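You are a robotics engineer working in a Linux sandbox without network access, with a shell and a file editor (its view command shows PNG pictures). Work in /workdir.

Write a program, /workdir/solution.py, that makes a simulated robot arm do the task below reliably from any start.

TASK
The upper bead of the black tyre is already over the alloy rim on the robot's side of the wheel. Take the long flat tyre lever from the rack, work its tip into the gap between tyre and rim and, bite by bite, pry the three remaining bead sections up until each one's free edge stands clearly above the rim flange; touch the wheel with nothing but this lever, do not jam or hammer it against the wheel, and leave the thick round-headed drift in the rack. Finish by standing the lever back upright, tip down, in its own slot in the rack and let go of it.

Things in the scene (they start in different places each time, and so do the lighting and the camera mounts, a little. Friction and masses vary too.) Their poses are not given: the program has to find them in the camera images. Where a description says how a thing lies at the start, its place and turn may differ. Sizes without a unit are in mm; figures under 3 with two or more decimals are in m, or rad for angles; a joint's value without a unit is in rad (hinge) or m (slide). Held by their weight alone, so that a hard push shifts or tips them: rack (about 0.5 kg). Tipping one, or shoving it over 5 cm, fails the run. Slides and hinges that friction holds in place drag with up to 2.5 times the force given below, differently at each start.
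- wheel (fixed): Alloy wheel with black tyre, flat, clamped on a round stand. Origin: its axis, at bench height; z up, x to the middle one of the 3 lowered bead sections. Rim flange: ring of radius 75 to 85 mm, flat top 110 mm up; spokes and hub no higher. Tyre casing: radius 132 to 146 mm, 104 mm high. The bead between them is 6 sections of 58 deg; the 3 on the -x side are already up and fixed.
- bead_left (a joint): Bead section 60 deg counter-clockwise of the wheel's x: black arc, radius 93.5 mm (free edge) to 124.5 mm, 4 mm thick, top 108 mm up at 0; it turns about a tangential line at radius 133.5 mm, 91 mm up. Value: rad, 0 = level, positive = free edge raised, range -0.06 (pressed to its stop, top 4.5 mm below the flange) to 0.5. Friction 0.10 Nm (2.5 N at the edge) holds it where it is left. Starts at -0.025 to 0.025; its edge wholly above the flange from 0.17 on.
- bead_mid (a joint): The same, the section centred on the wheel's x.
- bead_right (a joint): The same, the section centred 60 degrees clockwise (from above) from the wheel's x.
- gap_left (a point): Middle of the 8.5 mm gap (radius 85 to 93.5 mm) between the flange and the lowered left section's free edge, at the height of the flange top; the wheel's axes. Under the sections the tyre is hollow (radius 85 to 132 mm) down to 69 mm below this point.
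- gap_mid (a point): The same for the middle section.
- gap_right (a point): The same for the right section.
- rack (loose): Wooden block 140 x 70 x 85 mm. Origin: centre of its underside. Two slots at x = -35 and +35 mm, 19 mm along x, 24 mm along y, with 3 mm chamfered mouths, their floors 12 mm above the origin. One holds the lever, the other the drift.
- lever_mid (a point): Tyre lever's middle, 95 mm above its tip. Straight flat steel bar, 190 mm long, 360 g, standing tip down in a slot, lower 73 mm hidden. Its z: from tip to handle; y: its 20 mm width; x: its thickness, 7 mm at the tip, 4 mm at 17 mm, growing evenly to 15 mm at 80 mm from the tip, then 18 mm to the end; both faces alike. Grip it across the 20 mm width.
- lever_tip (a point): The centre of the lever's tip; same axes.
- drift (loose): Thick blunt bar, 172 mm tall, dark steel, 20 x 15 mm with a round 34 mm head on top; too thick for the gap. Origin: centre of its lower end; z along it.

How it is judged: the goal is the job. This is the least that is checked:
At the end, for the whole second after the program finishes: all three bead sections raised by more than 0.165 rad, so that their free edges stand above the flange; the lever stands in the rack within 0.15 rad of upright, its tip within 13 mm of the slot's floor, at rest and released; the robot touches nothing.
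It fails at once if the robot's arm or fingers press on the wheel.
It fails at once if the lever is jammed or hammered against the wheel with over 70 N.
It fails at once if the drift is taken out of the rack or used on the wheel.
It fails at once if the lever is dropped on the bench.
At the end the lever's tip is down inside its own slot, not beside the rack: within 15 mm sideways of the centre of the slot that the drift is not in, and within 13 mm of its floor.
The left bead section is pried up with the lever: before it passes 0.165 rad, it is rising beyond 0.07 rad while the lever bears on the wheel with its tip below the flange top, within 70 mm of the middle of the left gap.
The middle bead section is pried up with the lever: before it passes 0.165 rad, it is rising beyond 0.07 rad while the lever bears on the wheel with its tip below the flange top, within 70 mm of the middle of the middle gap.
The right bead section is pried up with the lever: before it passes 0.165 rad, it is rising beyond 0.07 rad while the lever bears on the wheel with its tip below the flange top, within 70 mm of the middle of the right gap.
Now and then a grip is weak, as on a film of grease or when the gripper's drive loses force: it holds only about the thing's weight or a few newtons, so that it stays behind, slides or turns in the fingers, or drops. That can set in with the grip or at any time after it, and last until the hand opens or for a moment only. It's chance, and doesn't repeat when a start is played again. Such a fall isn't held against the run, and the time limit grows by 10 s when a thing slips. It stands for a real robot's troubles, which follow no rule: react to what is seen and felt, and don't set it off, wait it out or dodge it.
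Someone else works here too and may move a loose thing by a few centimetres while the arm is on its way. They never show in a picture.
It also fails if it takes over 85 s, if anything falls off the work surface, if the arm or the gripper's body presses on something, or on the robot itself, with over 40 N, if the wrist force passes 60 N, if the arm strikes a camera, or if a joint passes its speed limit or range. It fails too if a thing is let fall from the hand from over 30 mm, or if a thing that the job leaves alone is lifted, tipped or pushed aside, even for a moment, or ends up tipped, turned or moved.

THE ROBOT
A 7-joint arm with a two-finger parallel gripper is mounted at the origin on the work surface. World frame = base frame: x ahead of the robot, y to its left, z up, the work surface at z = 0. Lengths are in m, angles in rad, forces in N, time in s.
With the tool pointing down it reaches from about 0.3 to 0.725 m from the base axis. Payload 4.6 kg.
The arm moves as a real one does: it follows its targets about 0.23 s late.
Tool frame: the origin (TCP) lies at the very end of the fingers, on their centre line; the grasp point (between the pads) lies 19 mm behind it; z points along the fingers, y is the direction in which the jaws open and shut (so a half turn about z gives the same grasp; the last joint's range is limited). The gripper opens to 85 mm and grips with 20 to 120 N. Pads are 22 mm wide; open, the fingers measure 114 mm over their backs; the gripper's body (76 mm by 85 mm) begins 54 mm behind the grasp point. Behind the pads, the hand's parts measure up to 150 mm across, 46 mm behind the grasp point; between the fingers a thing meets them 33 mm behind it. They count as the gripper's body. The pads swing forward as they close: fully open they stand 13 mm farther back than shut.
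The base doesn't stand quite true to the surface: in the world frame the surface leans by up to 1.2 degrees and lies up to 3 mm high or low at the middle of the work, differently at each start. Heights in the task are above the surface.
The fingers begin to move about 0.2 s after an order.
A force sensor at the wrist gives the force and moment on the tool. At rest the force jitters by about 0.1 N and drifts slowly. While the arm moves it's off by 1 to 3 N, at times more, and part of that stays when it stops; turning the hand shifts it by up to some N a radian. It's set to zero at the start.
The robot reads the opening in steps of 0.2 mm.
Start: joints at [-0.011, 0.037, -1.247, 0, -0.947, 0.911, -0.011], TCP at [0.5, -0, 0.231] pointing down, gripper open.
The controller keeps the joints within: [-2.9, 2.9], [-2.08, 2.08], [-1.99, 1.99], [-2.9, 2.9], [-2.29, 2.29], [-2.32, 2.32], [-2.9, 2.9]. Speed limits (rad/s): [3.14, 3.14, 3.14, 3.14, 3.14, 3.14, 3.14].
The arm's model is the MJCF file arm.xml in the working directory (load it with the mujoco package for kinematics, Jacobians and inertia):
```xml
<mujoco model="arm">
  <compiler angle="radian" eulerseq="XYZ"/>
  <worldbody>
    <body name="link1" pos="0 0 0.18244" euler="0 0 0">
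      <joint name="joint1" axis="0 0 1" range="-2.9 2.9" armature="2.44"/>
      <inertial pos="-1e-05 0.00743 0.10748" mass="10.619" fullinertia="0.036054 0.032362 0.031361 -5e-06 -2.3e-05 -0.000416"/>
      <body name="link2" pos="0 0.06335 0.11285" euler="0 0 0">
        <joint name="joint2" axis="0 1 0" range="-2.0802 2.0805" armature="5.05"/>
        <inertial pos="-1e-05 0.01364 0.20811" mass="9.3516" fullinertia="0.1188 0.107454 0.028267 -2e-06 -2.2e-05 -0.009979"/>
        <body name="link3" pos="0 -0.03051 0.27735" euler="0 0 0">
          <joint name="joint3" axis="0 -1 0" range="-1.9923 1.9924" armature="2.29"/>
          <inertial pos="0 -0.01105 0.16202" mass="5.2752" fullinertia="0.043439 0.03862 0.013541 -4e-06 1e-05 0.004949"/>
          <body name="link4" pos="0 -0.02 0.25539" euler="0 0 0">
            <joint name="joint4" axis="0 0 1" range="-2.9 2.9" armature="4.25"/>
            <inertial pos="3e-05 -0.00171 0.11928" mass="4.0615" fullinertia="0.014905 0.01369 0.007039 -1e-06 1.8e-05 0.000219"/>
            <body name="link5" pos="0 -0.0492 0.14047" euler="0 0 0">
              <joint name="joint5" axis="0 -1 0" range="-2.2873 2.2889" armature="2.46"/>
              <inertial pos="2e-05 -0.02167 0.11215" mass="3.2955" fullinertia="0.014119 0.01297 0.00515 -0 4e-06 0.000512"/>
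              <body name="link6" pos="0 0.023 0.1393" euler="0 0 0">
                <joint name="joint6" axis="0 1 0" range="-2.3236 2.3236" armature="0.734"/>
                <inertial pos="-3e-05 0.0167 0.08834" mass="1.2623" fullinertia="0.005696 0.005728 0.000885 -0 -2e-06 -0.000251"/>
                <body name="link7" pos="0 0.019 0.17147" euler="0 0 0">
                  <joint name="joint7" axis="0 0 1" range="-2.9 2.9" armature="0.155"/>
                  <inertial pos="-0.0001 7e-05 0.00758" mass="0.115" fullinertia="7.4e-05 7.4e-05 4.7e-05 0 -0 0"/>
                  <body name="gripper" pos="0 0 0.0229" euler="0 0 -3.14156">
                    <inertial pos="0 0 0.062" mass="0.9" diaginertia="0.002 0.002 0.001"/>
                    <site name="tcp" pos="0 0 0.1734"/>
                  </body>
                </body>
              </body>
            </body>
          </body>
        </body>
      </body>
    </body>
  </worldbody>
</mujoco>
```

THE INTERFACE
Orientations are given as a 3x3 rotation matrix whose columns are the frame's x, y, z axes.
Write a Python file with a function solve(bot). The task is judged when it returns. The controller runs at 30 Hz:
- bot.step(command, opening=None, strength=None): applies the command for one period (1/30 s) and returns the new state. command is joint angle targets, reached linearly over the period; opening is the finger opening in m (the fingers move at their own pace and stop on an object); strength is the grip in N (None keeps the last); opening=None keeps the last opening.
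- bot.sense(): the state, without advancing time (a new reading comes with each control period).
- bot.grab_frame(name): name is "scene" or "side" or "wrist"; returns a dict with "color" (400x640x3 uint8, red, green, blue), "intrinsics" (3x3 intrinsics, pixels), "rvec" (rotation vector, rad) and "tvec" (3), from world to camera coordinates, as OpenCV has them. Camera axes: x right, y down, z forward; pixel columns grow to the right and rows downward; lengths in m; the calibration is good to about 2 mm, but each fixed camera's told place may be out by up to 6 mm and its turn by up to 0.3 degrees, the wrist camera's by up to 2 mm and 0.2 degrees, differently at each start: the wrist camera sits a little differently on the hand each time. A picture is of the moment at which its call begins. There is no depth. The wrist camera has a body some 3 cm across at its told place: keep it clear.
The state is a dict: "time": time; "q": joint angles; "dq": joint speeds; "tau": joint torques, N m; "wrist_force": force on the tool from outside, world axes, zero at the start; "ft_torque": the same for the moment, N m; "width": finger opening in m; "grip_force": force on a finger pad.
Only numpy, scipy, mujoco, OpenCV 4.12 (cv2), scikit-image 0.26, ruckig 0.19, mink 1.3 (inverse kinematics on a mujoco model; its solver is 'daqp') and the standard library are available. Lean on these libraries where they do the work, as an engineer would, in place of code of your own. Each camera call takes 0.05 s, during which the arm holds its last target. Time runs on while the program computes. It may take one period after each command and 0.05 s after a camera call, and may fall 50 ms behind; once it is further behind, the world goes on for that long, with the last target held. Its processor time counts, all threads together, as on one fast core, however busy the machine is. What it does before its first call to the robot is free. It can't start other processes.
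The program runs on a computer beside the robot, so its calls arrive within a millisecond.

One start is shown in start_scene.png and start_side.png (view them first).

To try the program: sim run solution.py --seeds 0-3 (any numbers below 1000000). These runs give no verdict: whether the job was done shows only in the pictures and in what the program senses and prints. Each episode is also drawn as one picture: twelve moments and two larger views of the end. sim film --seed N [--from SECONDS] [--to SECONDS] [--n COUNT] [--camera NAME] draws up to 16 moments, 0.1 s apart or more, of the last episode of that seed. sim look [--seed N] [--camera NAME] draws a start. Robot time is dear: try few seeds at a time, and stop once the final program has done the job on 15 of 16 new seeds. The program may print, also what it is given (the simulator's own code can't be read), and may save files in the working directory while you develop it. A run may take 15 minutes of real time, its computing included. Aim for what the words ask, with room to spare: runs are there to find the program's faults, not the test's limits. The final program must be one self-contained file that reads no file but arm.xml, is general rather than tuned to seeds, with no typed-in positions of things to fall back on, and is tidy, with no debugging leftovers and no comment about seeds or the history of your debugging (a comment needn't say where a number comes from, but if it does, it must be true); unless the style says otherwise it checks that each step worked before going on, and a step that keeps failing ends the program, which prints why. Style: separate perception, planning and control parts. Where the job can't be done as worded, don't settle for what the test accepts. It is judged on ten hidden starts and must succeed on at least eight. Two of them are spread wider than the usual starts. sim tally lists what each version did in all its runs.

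View /workdir/start_scene.png

View /workdir/start_side.png

```bash
cd /workdir; ls -la; sim --help; nproc; python -V
```

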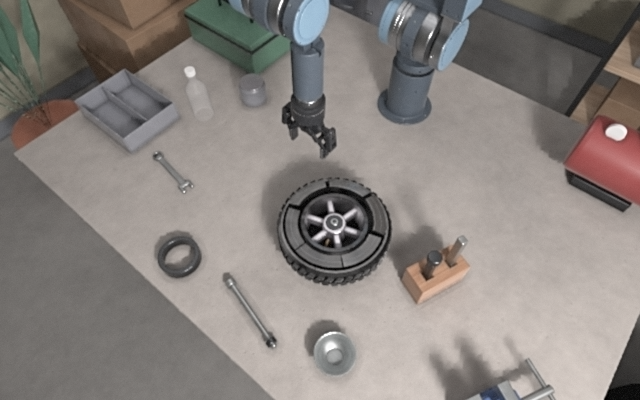

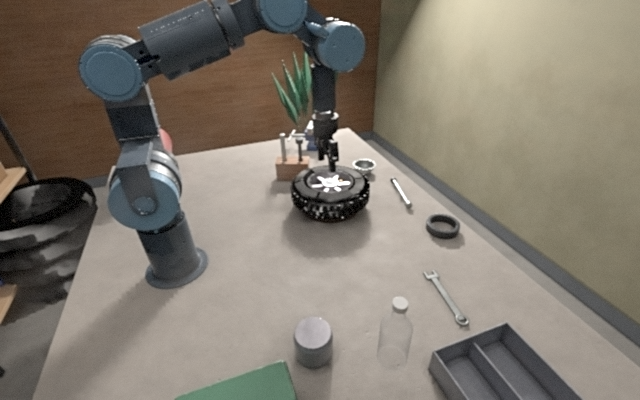

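```text
total 680
drwxr-xr-x  3 agent agent   4096 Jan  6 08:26 .
drwxr-xr-x 23 root  root    4096 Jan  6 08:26 ..
-rw-r--r--  1 agent agent   2422 Jan  1  1970 arm.xml
drwxr-xr-x  2 agent agent   4096 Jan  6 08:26 pics
-rw-r--r--  1 agent agent 331088 Jan  1  1970 start_scene.png
-rw-r--r--  1 agent agent 346358 Jan  1  1970 start_side.png
usage: sim [-h] {run,look,film,tally} ...

positional arguments:
  {run,look,film,tally}

options:
  -h, --help            show this help message and exit
4
Python 3.13.15
```

```bash
cd /workdir; sim run --help; sim look --help; sim film --help; sim tally --help; ls pics; for s in 0 1 2 3 4 5; do sim look --seed $s --camera scene; done; sim look --seed 0 --camera wrist; ls pics
```

```text
usage: sim run [-h] [--seeds SEEDS] [--film] program

positional arguments:
  program

options:
  -h, --help     show this help message and exit
  --seeds SEEDS
  --film
usage: sim look [-h] [--seed SEED] [--camera CAMERA]

options:
  -h, --help       show this help message and exit
  --seed SEED
  --camera CAMERA
usage: sim film [-h] [--seed SEED] [--from START] [--to STOP] [--n N]
                [--camera CAMERA]

options:
  -h, --help       show this help message and exit
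  --seed SEED
  --from START
  --to STOP
  --n N
  --camera CAMERA
usage: sim tally [-h] [program]

positional arguments:
  program

options:
  -h, --help  show this help message and exit
picture: /workdir/pics/look_1.png
picture: /workdir/pics/look_2.png
picture: /workdir/pics/look_3.png
picture: /workdir/pics/look_4.png
picture: /workdir/pics/look_5.png
picture: /workdir/pics/look_6.png
picture: /workdir/pics/look_7.png
look_1.png
look_2.png
look_3.png
look_4.png
look_5.png
look_6.png
look_7.png
```

```bash
cd /workdir; for s in 6 7 8 9 10 11; do sim look --seed $s --camera scene; done; python -c "
import cv2,numpy as np
ims=[cv2.imread(f'pics/look_{i}.png') for i in [1,2,3,4,5,6,8,9,10,11,12,13]]
print(ims[0].shape)
cv2.imwrite('m.png',np.vstack([np.hstack(ims[i:i+3]) for i in (0,3,6,9)]))"
```

View /workdir/m.png

View /workdir/pics/look_7.png

```text
picture: /workdir/pics/look_8.png
picture: /workdir/pics/look_9.png
picture: /workdir/pics/look_10.png
picture: /workdir/pics/look_11.png
picture: /workdir/pics/look_12.png
picture: /workdir/pics/look_13.png
(400, 640, 3)
```

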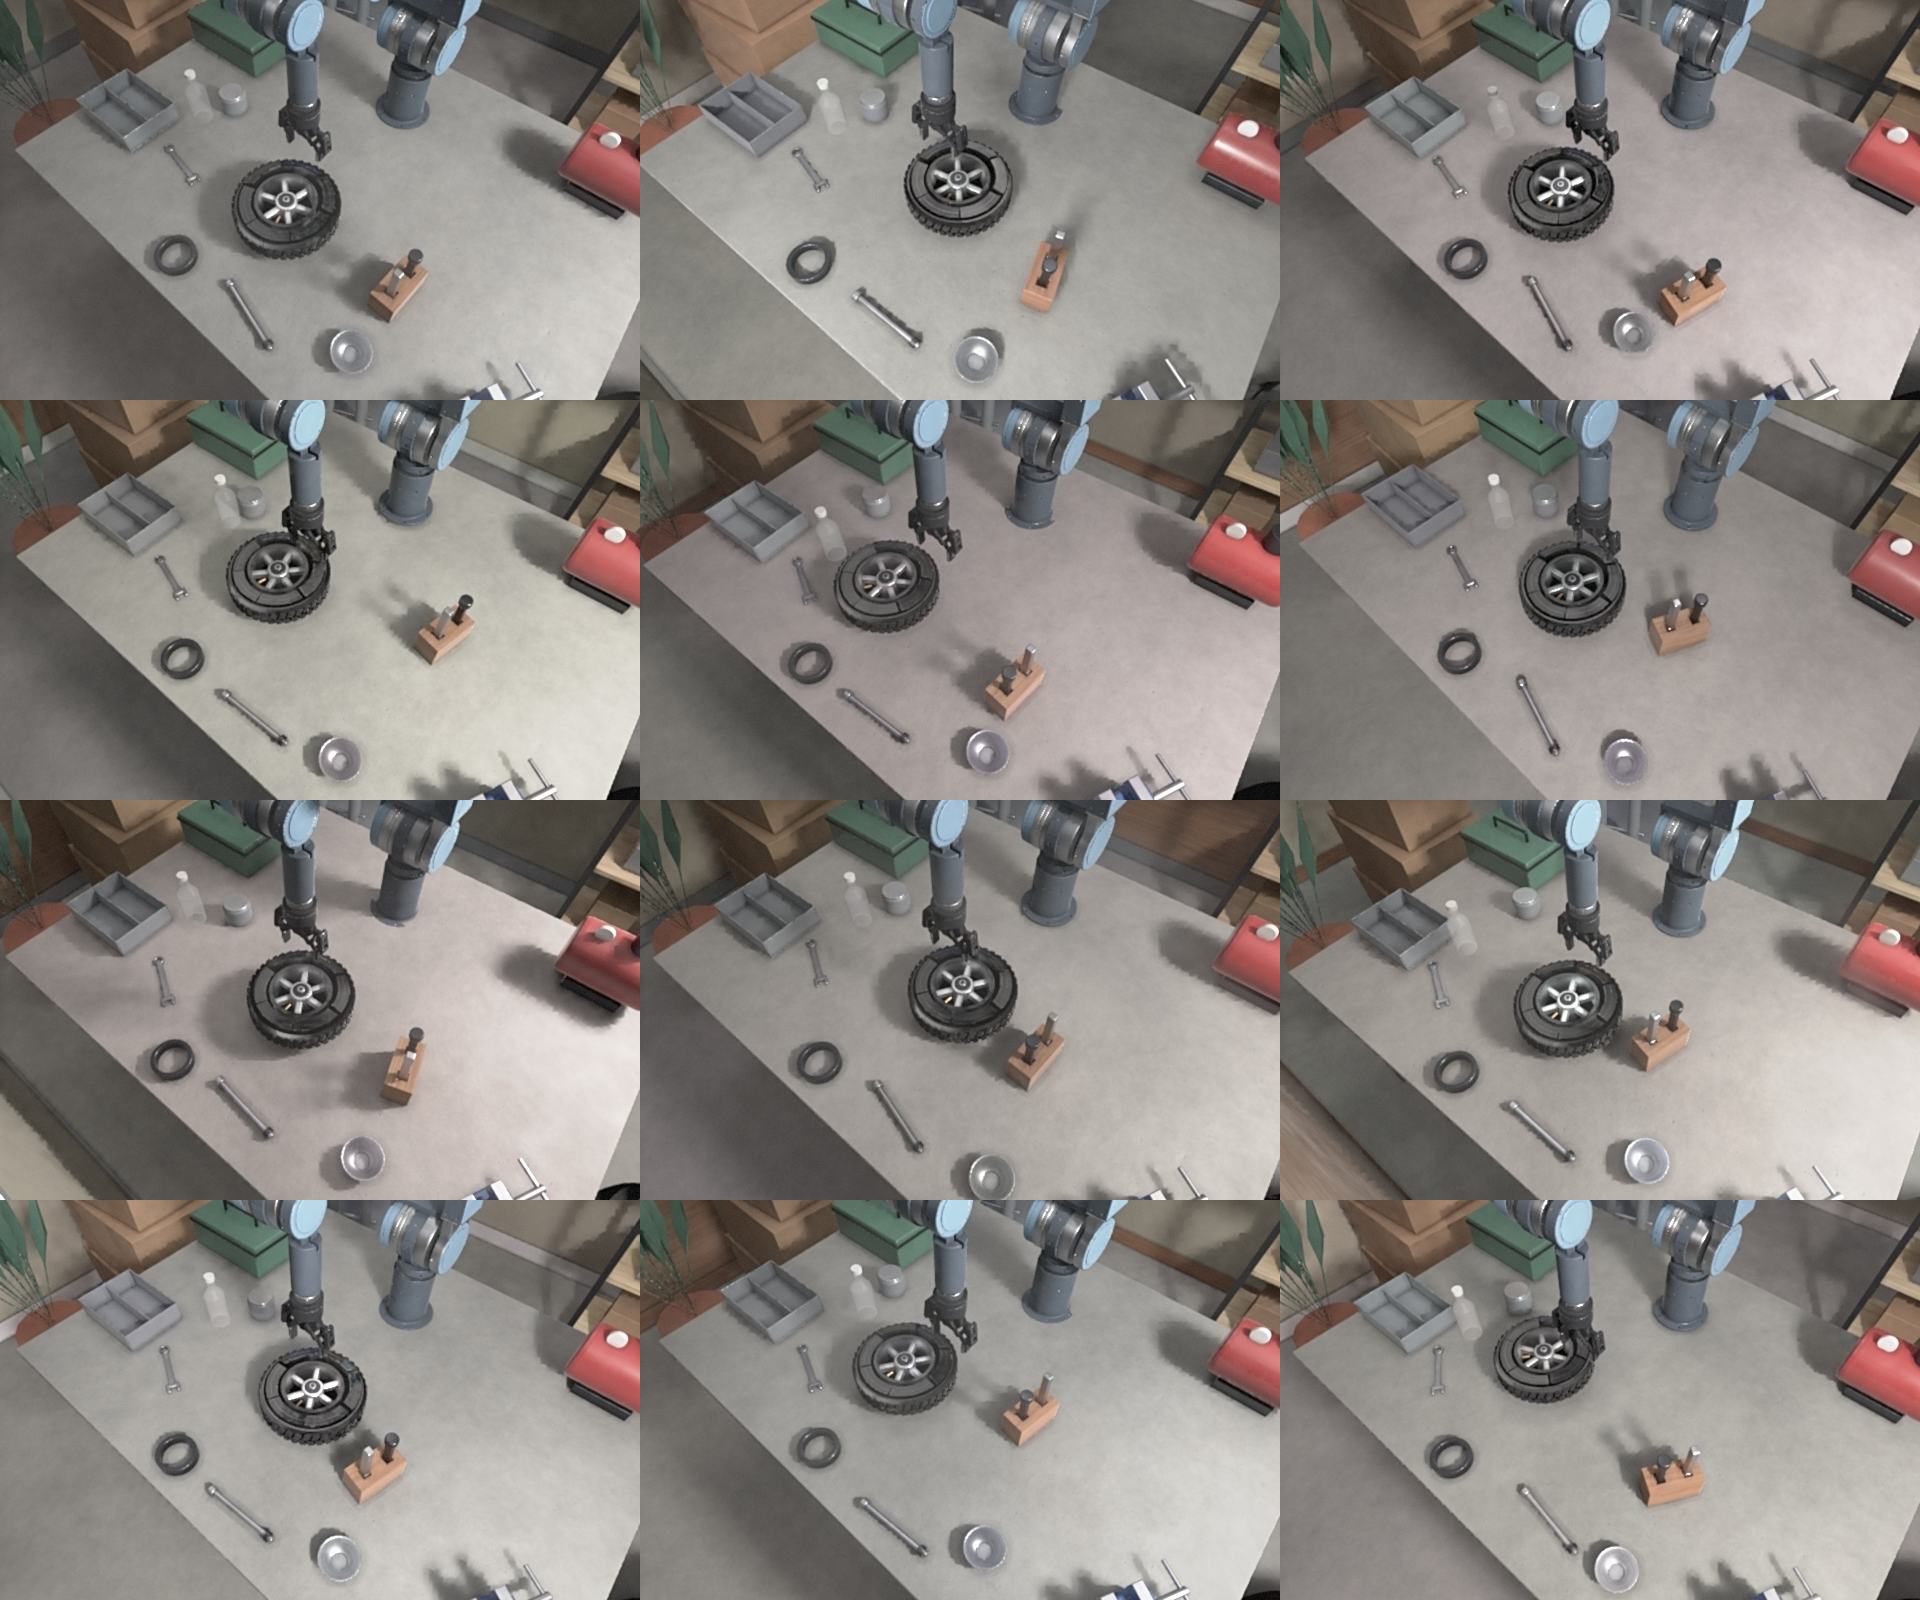

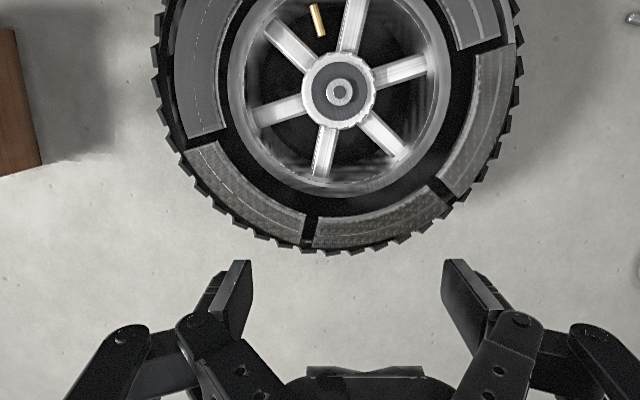

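```bash
cd /workdir; mkdir -p dev; cat > probe0.py <<'E'
import numpy as np, mujoco, cv2, pickle
np.set_printoptions(precision=4,suppress=True)
def solve(bot):
    m=mujoco.MjModel.from_xml_path('arm.xml'); d=mujoco.MjData(m)
    s=bot.sense(); print(s)
    d.qpos[:]=s['q']; mujoco.mj_forward(m,d)
    p=d.site_xpos[0]; R=d.site_xmat[0].reshape(3,3); print(p,R)
    fs={}
    for n in ['scene','side','wrist']:
        f=bot.grab_frame(n); fs[n]=f; Rc=cv2.Rodrigues(np.array(f['rvec']))[0]; c=-Rc.T@np.array(f['tvec'])
        print(n,f['intrinsics'],c,Rc.T)
    print(R.T@(c-p),R.T@Rc.T)
    pickle.dump(fs,open('dev/p0.pkl','wb'))
E
sim run probe0.py --seeds 0; ls dev
```

```text
seed 0: ran (1.45 s)
  peaks (forces smoothed over 0.04 s; joint_speed as a share of its limit): {'wrist_N': 0.01, 'joint_speed': 0.0}
  printed:
    {'time': 0.0, 'q': array([-0.0113,  0.0371, -1.2472,  0.0001, -0.9472,  0.9107, -0.0113]), 'dq': array([-0.0005, -0.0011, -0.0004,  0.0001, -0.0005,  0.0002,  0.    ]), 'tau': array([ -0.5723, -55.5105,  48.311 ,  -3.1379,   5.3257,  -0.0015,
             0.0066]), 'wrist_force': array([0., 0., 0.]), 'ft_torque': array([-0.002 , -0.0013, -0.003 ]), 'grip_force': 0.0, 'width': 0.08547}
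    [0.4998 0.     0.231 ] [[ 1.     -0.     -0.0006]
     [-0.     -1.      0.0001]
     [-0.0006 -0.0001 -1.    ]]
    scene [[424.2527   0.     320.1536]
     [  0.     424.2527 197.9528]
     [  0.       0.       1.    ]] [0.9914 0.4503 1.0642] [[-0.6431  0.637  -0.425 ]
     [ 0.7656  0.5468 -0.339 ]
     [ 0.0164 -0.5434 -0.8393]]
    side [[333.7636   0.     320.6371]
     [  0.     333.7636 199.4997]
     [  0.       0.       1.    ]] [ 0.1838 -0.879   0.6829] [[ 0.9417 -0.1717  0.2893]
     [-0.3364 -0.4885  0.8051]
     [ 0.0031 -0.8555 -0.5178]]
    wrist [[327.1852   0.     322.5671]
     [  0.     327.1852 194.2798]
     [  0.       0.       1.    ]] [0.5802 0.0093 0.3741] [[-0.0005 -0.9498 -0.3128]
     [-1.      0.0007 -0.0003]
     [ 0.0005  0.3128 -0.9498]]
    [ 0.0803 -0.0093 -0.1431] [[-0.0005 -0.95   -0.3122]
     [ 1.     -0.0007  0.0004]
     [-0.0006 -0.3122  0.95  ]]
1 run
p0.pkl
```

```bash
cd /workdir; cat > dev/base.py <<'E'
import numpy as np, mujoco, cv2, pickle, mink, os, time
from scipy.spatial.transform import Rotation as Rot, Slerp
np.set_printoptions(precision=4,suppress=True,linewidth=200)
DT=1/30
def down(yaw): 
    c,s=np.cos(yaw),np.sin(yaw); return np.array([[c,s,0],[s,-c,0],[0,0,-1.]])
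class Cam:
    def __init__(s,f):
        s.img=f['color']; s.K=np.array(f['intrinsics']); s.R=cv2.Rodrigues(np.array(f['rvec'],float))[0]; s.t=np.array(f['tvec'],float).ravel(); s.c=-s.R.T@s.t
    def proj(s,P):
        q=(np.asarray(P)@s.R.T+s.t)@s.K.T; return q[...,:2]/q[...,2:]
    def ortho(s,z,x0,y0,nx,ny,res):
        X,Y=np.meshgrid(x0+res*np.arange(nx),y0+res*np.arange(ny),indexing='ij')
        uv=s.proj(np.stack([X,Y,np.full_like(X,z)],-1)).astype(np.float32)
        return cv2.remap(s.img,uv[...,0],uv[...,1],cv2.INTER_LINEAR,borderValue=(128,128,128))
def coarse(cam):
    res=.004
    o=cam.ortho(.1,.2,-.55,170,275,res); g=(o.max(2)<85).astype(np.float32)
    r=np.hypot(*np.mgrid[-45:46,-45:46])*res
    k=((r>.09)&(r<.14))*1.; k/=k.sum(); k2=((r>.16)&(r<.18))*1.; k-=.5*k2/k2.sum()
    sc=cv2.filter2D(g,-1,k); i=np.unravel_index(sc.argmax(),sc.shape); w=np.array([.2,-.55])+res*np.array(i)
    o=cam.ortho(.06,.2,-.55,170,275,res); h=cv2.cvtColor(o,cv2.COLOR_RGB2HSV)
    m=((h[...,0]>5)&(h[...,0]<22)&(h[...,1]>75)&(h[...,2]>60)).astype(np.uint8)
    n,l,st,ce=cv2.connectedComponentsWithStats(cv2.morphologyEx(m,cv2.MORPH_CLOSE,np.ones((5,5))))
    j=1+st[1:,4].argmax(); return w,np.array([.2,-.55])+res*ce[j][::-1]
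class Arm:
    def __init__(s,bot):
        s.bot=bot; s.m=mujoco.MjModel.from_xml_path('arm.xml'); s.cfg=mink.Configuration(s.m); s.d=mujoco.MjData(s.m)
        s.task=mink.FrameTask('tcp','site',1.0,0.3); s.post=mink.PostureTask(s.m,1e-3)
        s.st=bot.sense(); s.q=np.array(s.st['q']); s.post.set_target(s.q); s.p,s.R=s.fk(s.q); s.log=[]; s.frames=[]
    def fk(s,q):
        s.d.qpos[:]=q; mujoco.mj_kinematics(s.m,s.d); return s.d.site_xpos[0].copy(),s.d.site_xmat[0].reshape(3,3).copy()
    def go(s,p,R,**k):
        s.cfg.update(s.q); s.task.set_target(mink.SE3.from_rotation_and_translation(mink.SO3.from_matrix(R),p))
        for _ in range(2):
            s.cfg.integrate_inplace(mink.solve_ik(s.cfg,[s.task,s.post],DT,'daqp',1e-4),DT)
        s.q=s.cfg.q.copy(); s.p,s.R=np.array(p),R; s.st=s.bot.step(s.q,**k)
        s.log.append(dict(s.st,cmd=s.p,qc=s.q,p=s.fk(s.st['q'])[0],R=s.fk(s.st['q'])[1]))
    def move(s,p,R,T):
        p0=s.p; sl=Slerp([0,1],Rot.from_matrix([s.R,R])); n=int(T*30)
        for i in range(1,n+1):
            u=i/n; u=u**3*(10-15*u+6*u*u); s.go(p0+(np.array(p)-p0)*u,sl(min(u,1)).as_matrix())
    def wait(s,T,**k):
        for i in range(int(T*30)): s.go(s.p,s.R,**k)
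    def snap(s,tag,n='wrist'):
        f=s.bot.grab_frame(n); p,R=s.fk(s.st['q']); f=dict(f,tag=tag,p=p,R=R,name=n,time=s.st['time']); s.frames.append(f); return Cam(f)
    def save(s,name):
        i=0
        while os.path.exists(f'dev/{name}_{i}.pkl'): i+=1
        pickle.dump(dict(log=s.log,frames=s.frames),open(f'dev/{name}_{i}.pkl','wb')); print('saved',name,i)
E
cat > dev/p1.py <<'E'
def solve(bot):
    a=Arm(bot); c=a.snap('scene','scene'); a.snap('side','side'); a.snap('start'); w,r=coarse(c); print(w,r)
    a.move([w[0]-.03,w[1],.27],down(0),1.2); a.wait(.6); a.snap('w1')
    a.move([w[0]+.03,w[1],.23],down(0),.8); a.wait(.6); a.snap('w2')
    a.move([w[0]+.03,w[1],.29],down(0),.5)
    a.move([r[0]-.02,r[1],.27],down(0),1.5); a.wait(.6); a.snap('r1'); a.snap('scene2','scene')
    a.move([r[0],r[1]-.02,.25],down(np.pi/2),1.5); a.wait(.6); a.snap('r2')
    a.save('p1')
E
cat dev/base.py dev/p1.py > probe1.py; sim run probe1.py --seeds 0-3
cat > dev/show.py <<'E'
import pickle,sys,cv2,numpy as np
def show(files,tags,cols,out='m.png',crop=None,sc=1):
    ims=[]
    for f in files:
        for fr in pickle.load(open(f,'rb'))['frames']:
            if tags is None or any(fr['tag'].startswith(t) for t in tags):
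                im=fr['color'][...,::-1].copy()
                if crop: im=im[crop[1]:crop[3],crop[0]:crop[2]]
                im=cv2.resize(im,None,fx=sc,fy=sc,interpolation=cv2.INTER_CUBIC)
                cv2.putText(im,fr['tag']+' %.1f'%fr['time'],(5,15),0,.5,(0,0,255)); ims.append(im)
    while len(ims)%cols: ims.append(ims[0]*0)
    cv2.imwrite(out,np.vstack([np.hstack(ims[i:i+cols]) for i in range(0,len(ims),cols)]))
E
cd dev; python -c "
from show import *
show([f'p1_{i}.pkl' for i in range(4)],['w1','r1','r2'],3,'../m.png')"
```

View /workdir/m.png

```text
seed 0: ran (9.6 s)
  peaks (forces smoothed over 0.04 s; joint_speed as a share of its limit): {'wrist_N': 0.87, 'joint_speed': 0.6}
  printed:
    [ 0.568 -0.002] [0.5714 0.3655]
    saved p1 0
seed 1: ran (9.6 s)
  peaks (forces smoothed over 0.04 s; joint_speed as a share of its limit): {'wrist_N': 0.75, 'joint_speed': 0.6}
  printed:
    [0.492 0.05 ] [0.5533 0.3574]
    saved p1 2
seed 2: ran (9.6 s)
  peaks (forces smoothed over 0.04 s; joint_speed as a share of its limit): {'wrist_N': 0.97, 'joint_speed': 0.6}
  printed:
    [ 0.58  -0.042] [0.5842 0.3827]
    saved p1 3
seed 3: ran (9.6 s)
  peaks (forces smoothed over 0.04 s; joint_speed as a share of its limit): {'wrist_N': 1.11, 'joint_speed': 0.6}
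  printed:
    [ 0.544 -0.086] [0.3833 0.3595]
    saved p1 1
seed 0 drawn, picture: /workdir/pics/film_5_0.png
seed 1 drawn, picture: /workdir/pics/film_5_1.png
seed 2 drawn, picture: /workdir/pics/film_5_2.png
seed 3 drawn, picture: /workdir/pics/film_5_3.png
4 run
```

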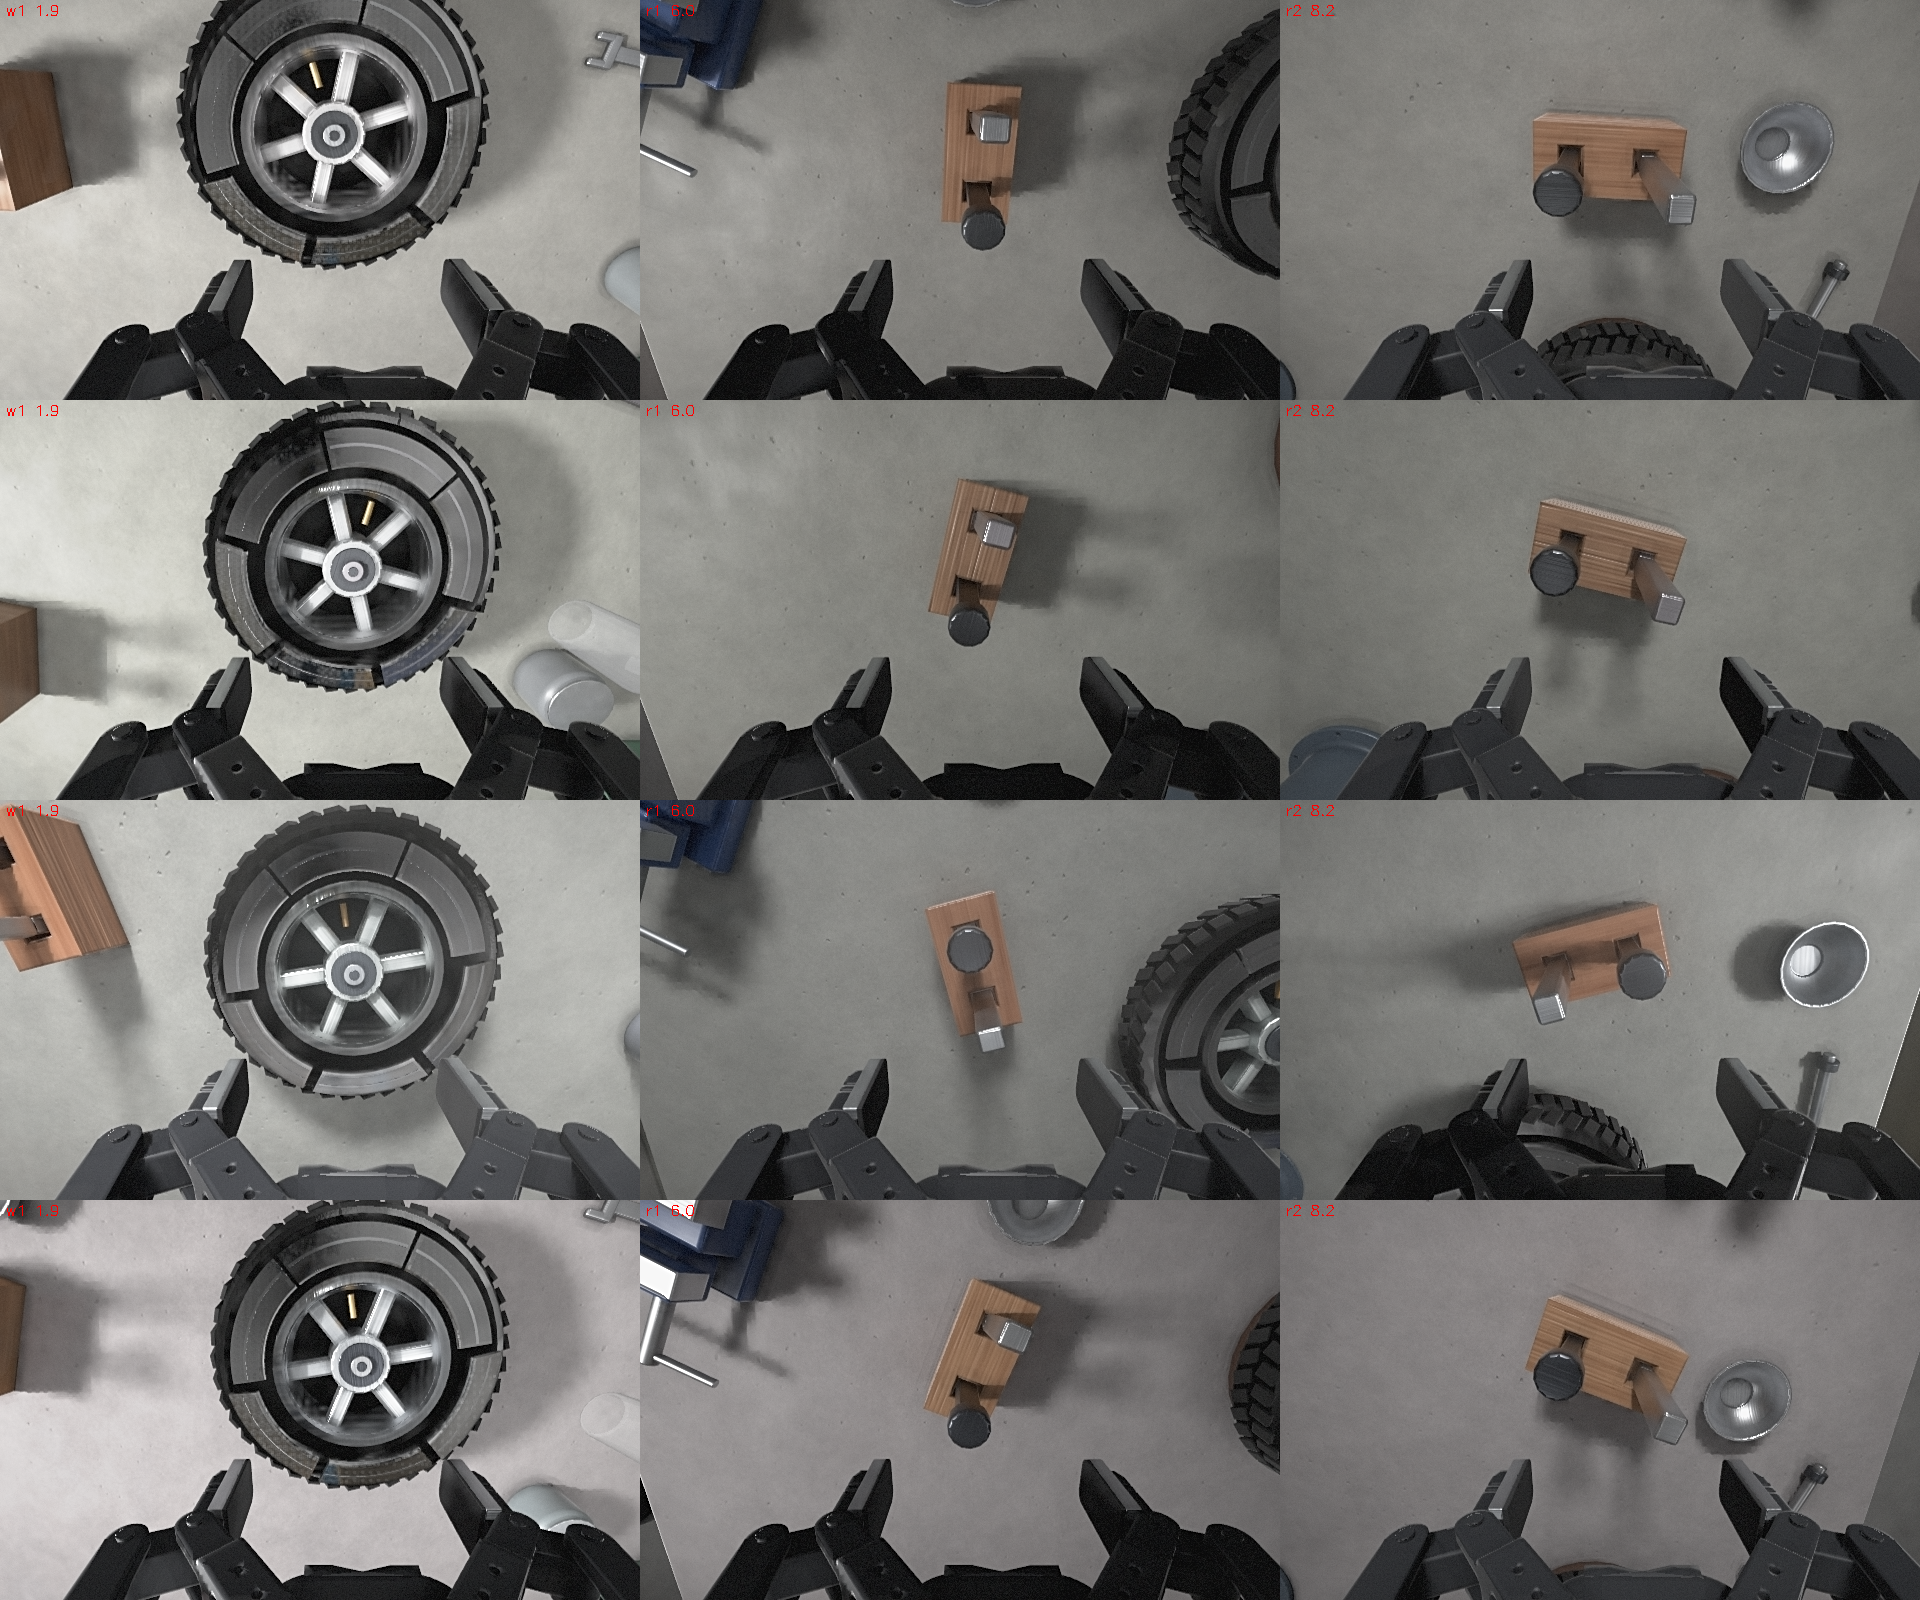

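```bash
cd /workdir/dev; cat > t1.py <<'E'
from base import *
D=pickle.load(open('p1_0.pkl','rb')); L=D['log']
for l in L[::4][:30]: print('%.2f'%l['time'],l['cmd']*1000,(l['p']-l['cmd'])*1000,l['wrist_force'],l['ft_torque'])
print(L[-1]['q']-L[-1]['qc'])
ims=[]
for i in range(4):
    F={f['tag']:f for f in pickle.load(open(f'p1_{i}.pkl','rb'))['frames']}
    c=Cam(F['w2']); w,r=coarse(Cam(F['scene']))
    f=F['w2']; print(f['R'].T@(c.c-f['p']), Rot.from_matrix(f['R'].T@c.R.T).as_euler('xyz'),c.K[0])
    a=c.ortho(.11,w[0]-.16,w[1]-.16,480,480,.32/480)[::-1,::-1,::-1]
    b=Cam(F['r1']).ortho(.2,r[0]-.08,r[1]-.08,480,480,.16/480)[::-1,::-1,::-1]
    d=Cam(F['r2']).ortho(.2,r[0]-.08,r[1]-.08,480,480,.16/480)[::-1,::-1,::-1]
    ims.append(np.vstack([a,b,d]))
cv2.imwrite('../m.png',np.hstack(ims))
E
python t1.py
```

View /workdir/m.png

```text
0.18 [499.8208   0.021  231.0549] [-0.0064 -0.0022  0.0394] [0.1101 0.1481 0.0169] [-0.0013 -0.0048  0.0026]
0.32 [500.6347  -0.0221 231.8851] [-0.8247  0.0469 -0.7962] [-0.0479 -0.1442  0.0122] [-0.0021 -0.0004 -0.0055]
0.45 [503.7659  -0.1879 235.0791] [-3.7074  0.2095 -3.46  ] [ 0.0216 -0.114   0.088 ] [-0.0101  0.02    0.0052]
0.58 [509.4616  -0.4894 240.8891] [-7.1484  0.4885 -7.026 ] [-0.8416  0.2893 -0.876 ] [-0.0006  0.0138  0.0048]
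0.72 [516.9217  -0.8842 248.4988] [-10.2066   0.7718 -10.265 ] [-0.5959  0.0489 -0.4416] [0.0039 0.0132 0.0072]
0.85 [524.7636  -1.2993 256.4981] [-11.7707   0.7974 -11.9658] [-0.0005 -0.4273  0.1013] [-0.0049  0.0017 -0.0028]
0.98 [531.4888  -1.6553 263.3582] [-11.2771   0.698  -11.5402] [-0.2922 -0.0618 -0.552 ] [ 0.0078 -0.0105 -0.0055]
1.12 [535.9477  -1.8914 267.9066] [-8.8439  0.5214 -9.1108] [-0.4431  0.5244 -0.2732] [0.0062 0.0038 0.0086]
1.25 [537.8057  -1.9897 269.8018] [-5.3284  0.3143 -5.5311] [-0.1185 -0.0448 -0.0241] [-0.0025 -0.0045  0.0049]
1.38 [538.  -2. 270.] [-2.2978  0.1471 -2.4111] [-0.0594  0.4031 -0.1011] [ 0.0063 -0.0009  0.001 ]
1.52 [538.  -2. 270.] [-0.8967  0.0746 -0.9095] [-0.0574  0.347  -0.1724] [ 0.0013  0.0062 -0.0017]
1.65 [538.  -2. 270.] [-0.3587  0.0517 -0.3277] [ 0.0669  0.5704 -0.0935] [ 0.009   0.0032 -0.0036]
1.78 [538.  -2. 270.] [-0.1561  0.0374 -0.1197] [-0.5252  0.2937 -0.5023] [ 0.0057 -0.0007 -0.008 ]
1.92 [538.  -2. 270.] [-0.0727  0.0371 -0.0444] [ 0.1362  0.1403 -0.2291] [ 0.0125  0.0023 -0.0052]
2.10 [538.9631  -2.     269.3579] [-0.9794  0.0308  0.6267] [ 0.0673  0.2334 -0.3427] [ 0.0076  0.001  -0.0007]
2.23 [547.1339  -2.     263.9107] [-8.2003  0.012   5.5419] [-0.5557  0.5718 -0.1837] [0.0081 0.0247 0.0012]
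2.37 [563.3342  -2.     253.1106] [-18.9824  -0.0639  12.9402] [-1.0375  0.1308 -0.4099] [ 0.0029  0.0321 -0.0005]
2.50 [581.4875  -2.     241.0083] [-25.4255  -0.2277  17.3178] [-0.6759 -0.0488 -0.1679] [-0.0032  0.0239 -0.0002]
2.63 [594.1288  -2.     232.5808] [-22.8126  -0.4395  15.4601] [-0.1131  0.0319 -0.0711] [-0.0079 -0.002  -0.0097]
2.77 [597.9593  -2.     230.0272] [-13.0936  -0.6182   8.6336] [ 0.8268  1.0286 -0.9821] [ 0.     -0.0159 -0.0038]
2.90 [598.  -2. 230.] [-5.2851 -0.4349  3.2701] [ 0.557  -0.1983 -0.1579] [ 0.0035 -0.013  -0.001 ]
3.03 [598.  -2. 230.] [-1.9561 -0.1961  1.3061] [ 0.2663 -0.1093 -0.2542] [ 0.0073 -0.0031  0.0008]
3.17 [598.  -2. 230.] [-0.6926 -0.0536  0.6086] [-0.1376  0.1343 -0.6427] [-0.006  -0.0055 -0.0061]
3.30 [598.  -2. 230.] [-0.2472  0.0084  0.2988] [ 0.1035  0.0644 -0.2379] [ 0.0001 -0.0004 -0.0018]
3.48 [598.      -2.     230.1605] [-0.0662  0.0311 -0.0513] [-0.1335  0.058   0.0039] [-0.0003  0.0117  0.0003]
3.62 [598.      -2.     242.5926] [ -0.0949   0.0355 -11.9478] [-0.2823 -0.0351 -0.8499] [-0.0052  0.0001  0.0002]
3.75 [598.      -2.     270.9536] [ -0.2312   0.039  -32.4526] [-0.1627  0.2276 -1.5187] [ 0.0043  0.0088 -0.0013]
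3.88 [598.      -2.     288.8471] [  0.3042  -0.0243 -31.2019] [ 0.5278 -0.0884 -0.3208] [ 0.0003 -0.0013  0.0019]
4.02 [597.9618  -1.6985 289.9836] [  0.7532  -0.376  -13.9059] [-0.5232  0.9171  0.7034] [0.01   0.012  0.0038]
4.15 [597.1043   5.0627 289.6157] [ 1.2266 -6.6805 -4.8231] [-0.146  -0.0766  0.108 ] [-0.0016 -0.0038 -0.0035]
[ 0.0001 -0.0001 -0.0001 -0.0002  0.0006  0.0003  0.0008]
[ 0.0803 -0.0093 -0.1431] [-0.3176  0.0006  1.5713] [327.1852   0.     322.5671]
[ 0.0803 -0.0093 -0.1431] [-0.3176  0.0006  1.5713] [327.1852   0.     322.5671]
[ 0.0803 -0.0093 -0.1431] [-0.3176  0.0006  1.5713] [327.1852   0.     322.5671]
[ 0.0803 -0.0093 -0.1431] [-0.3176  0.0006  1.5713] [327.1852   0.     322.5671]
```

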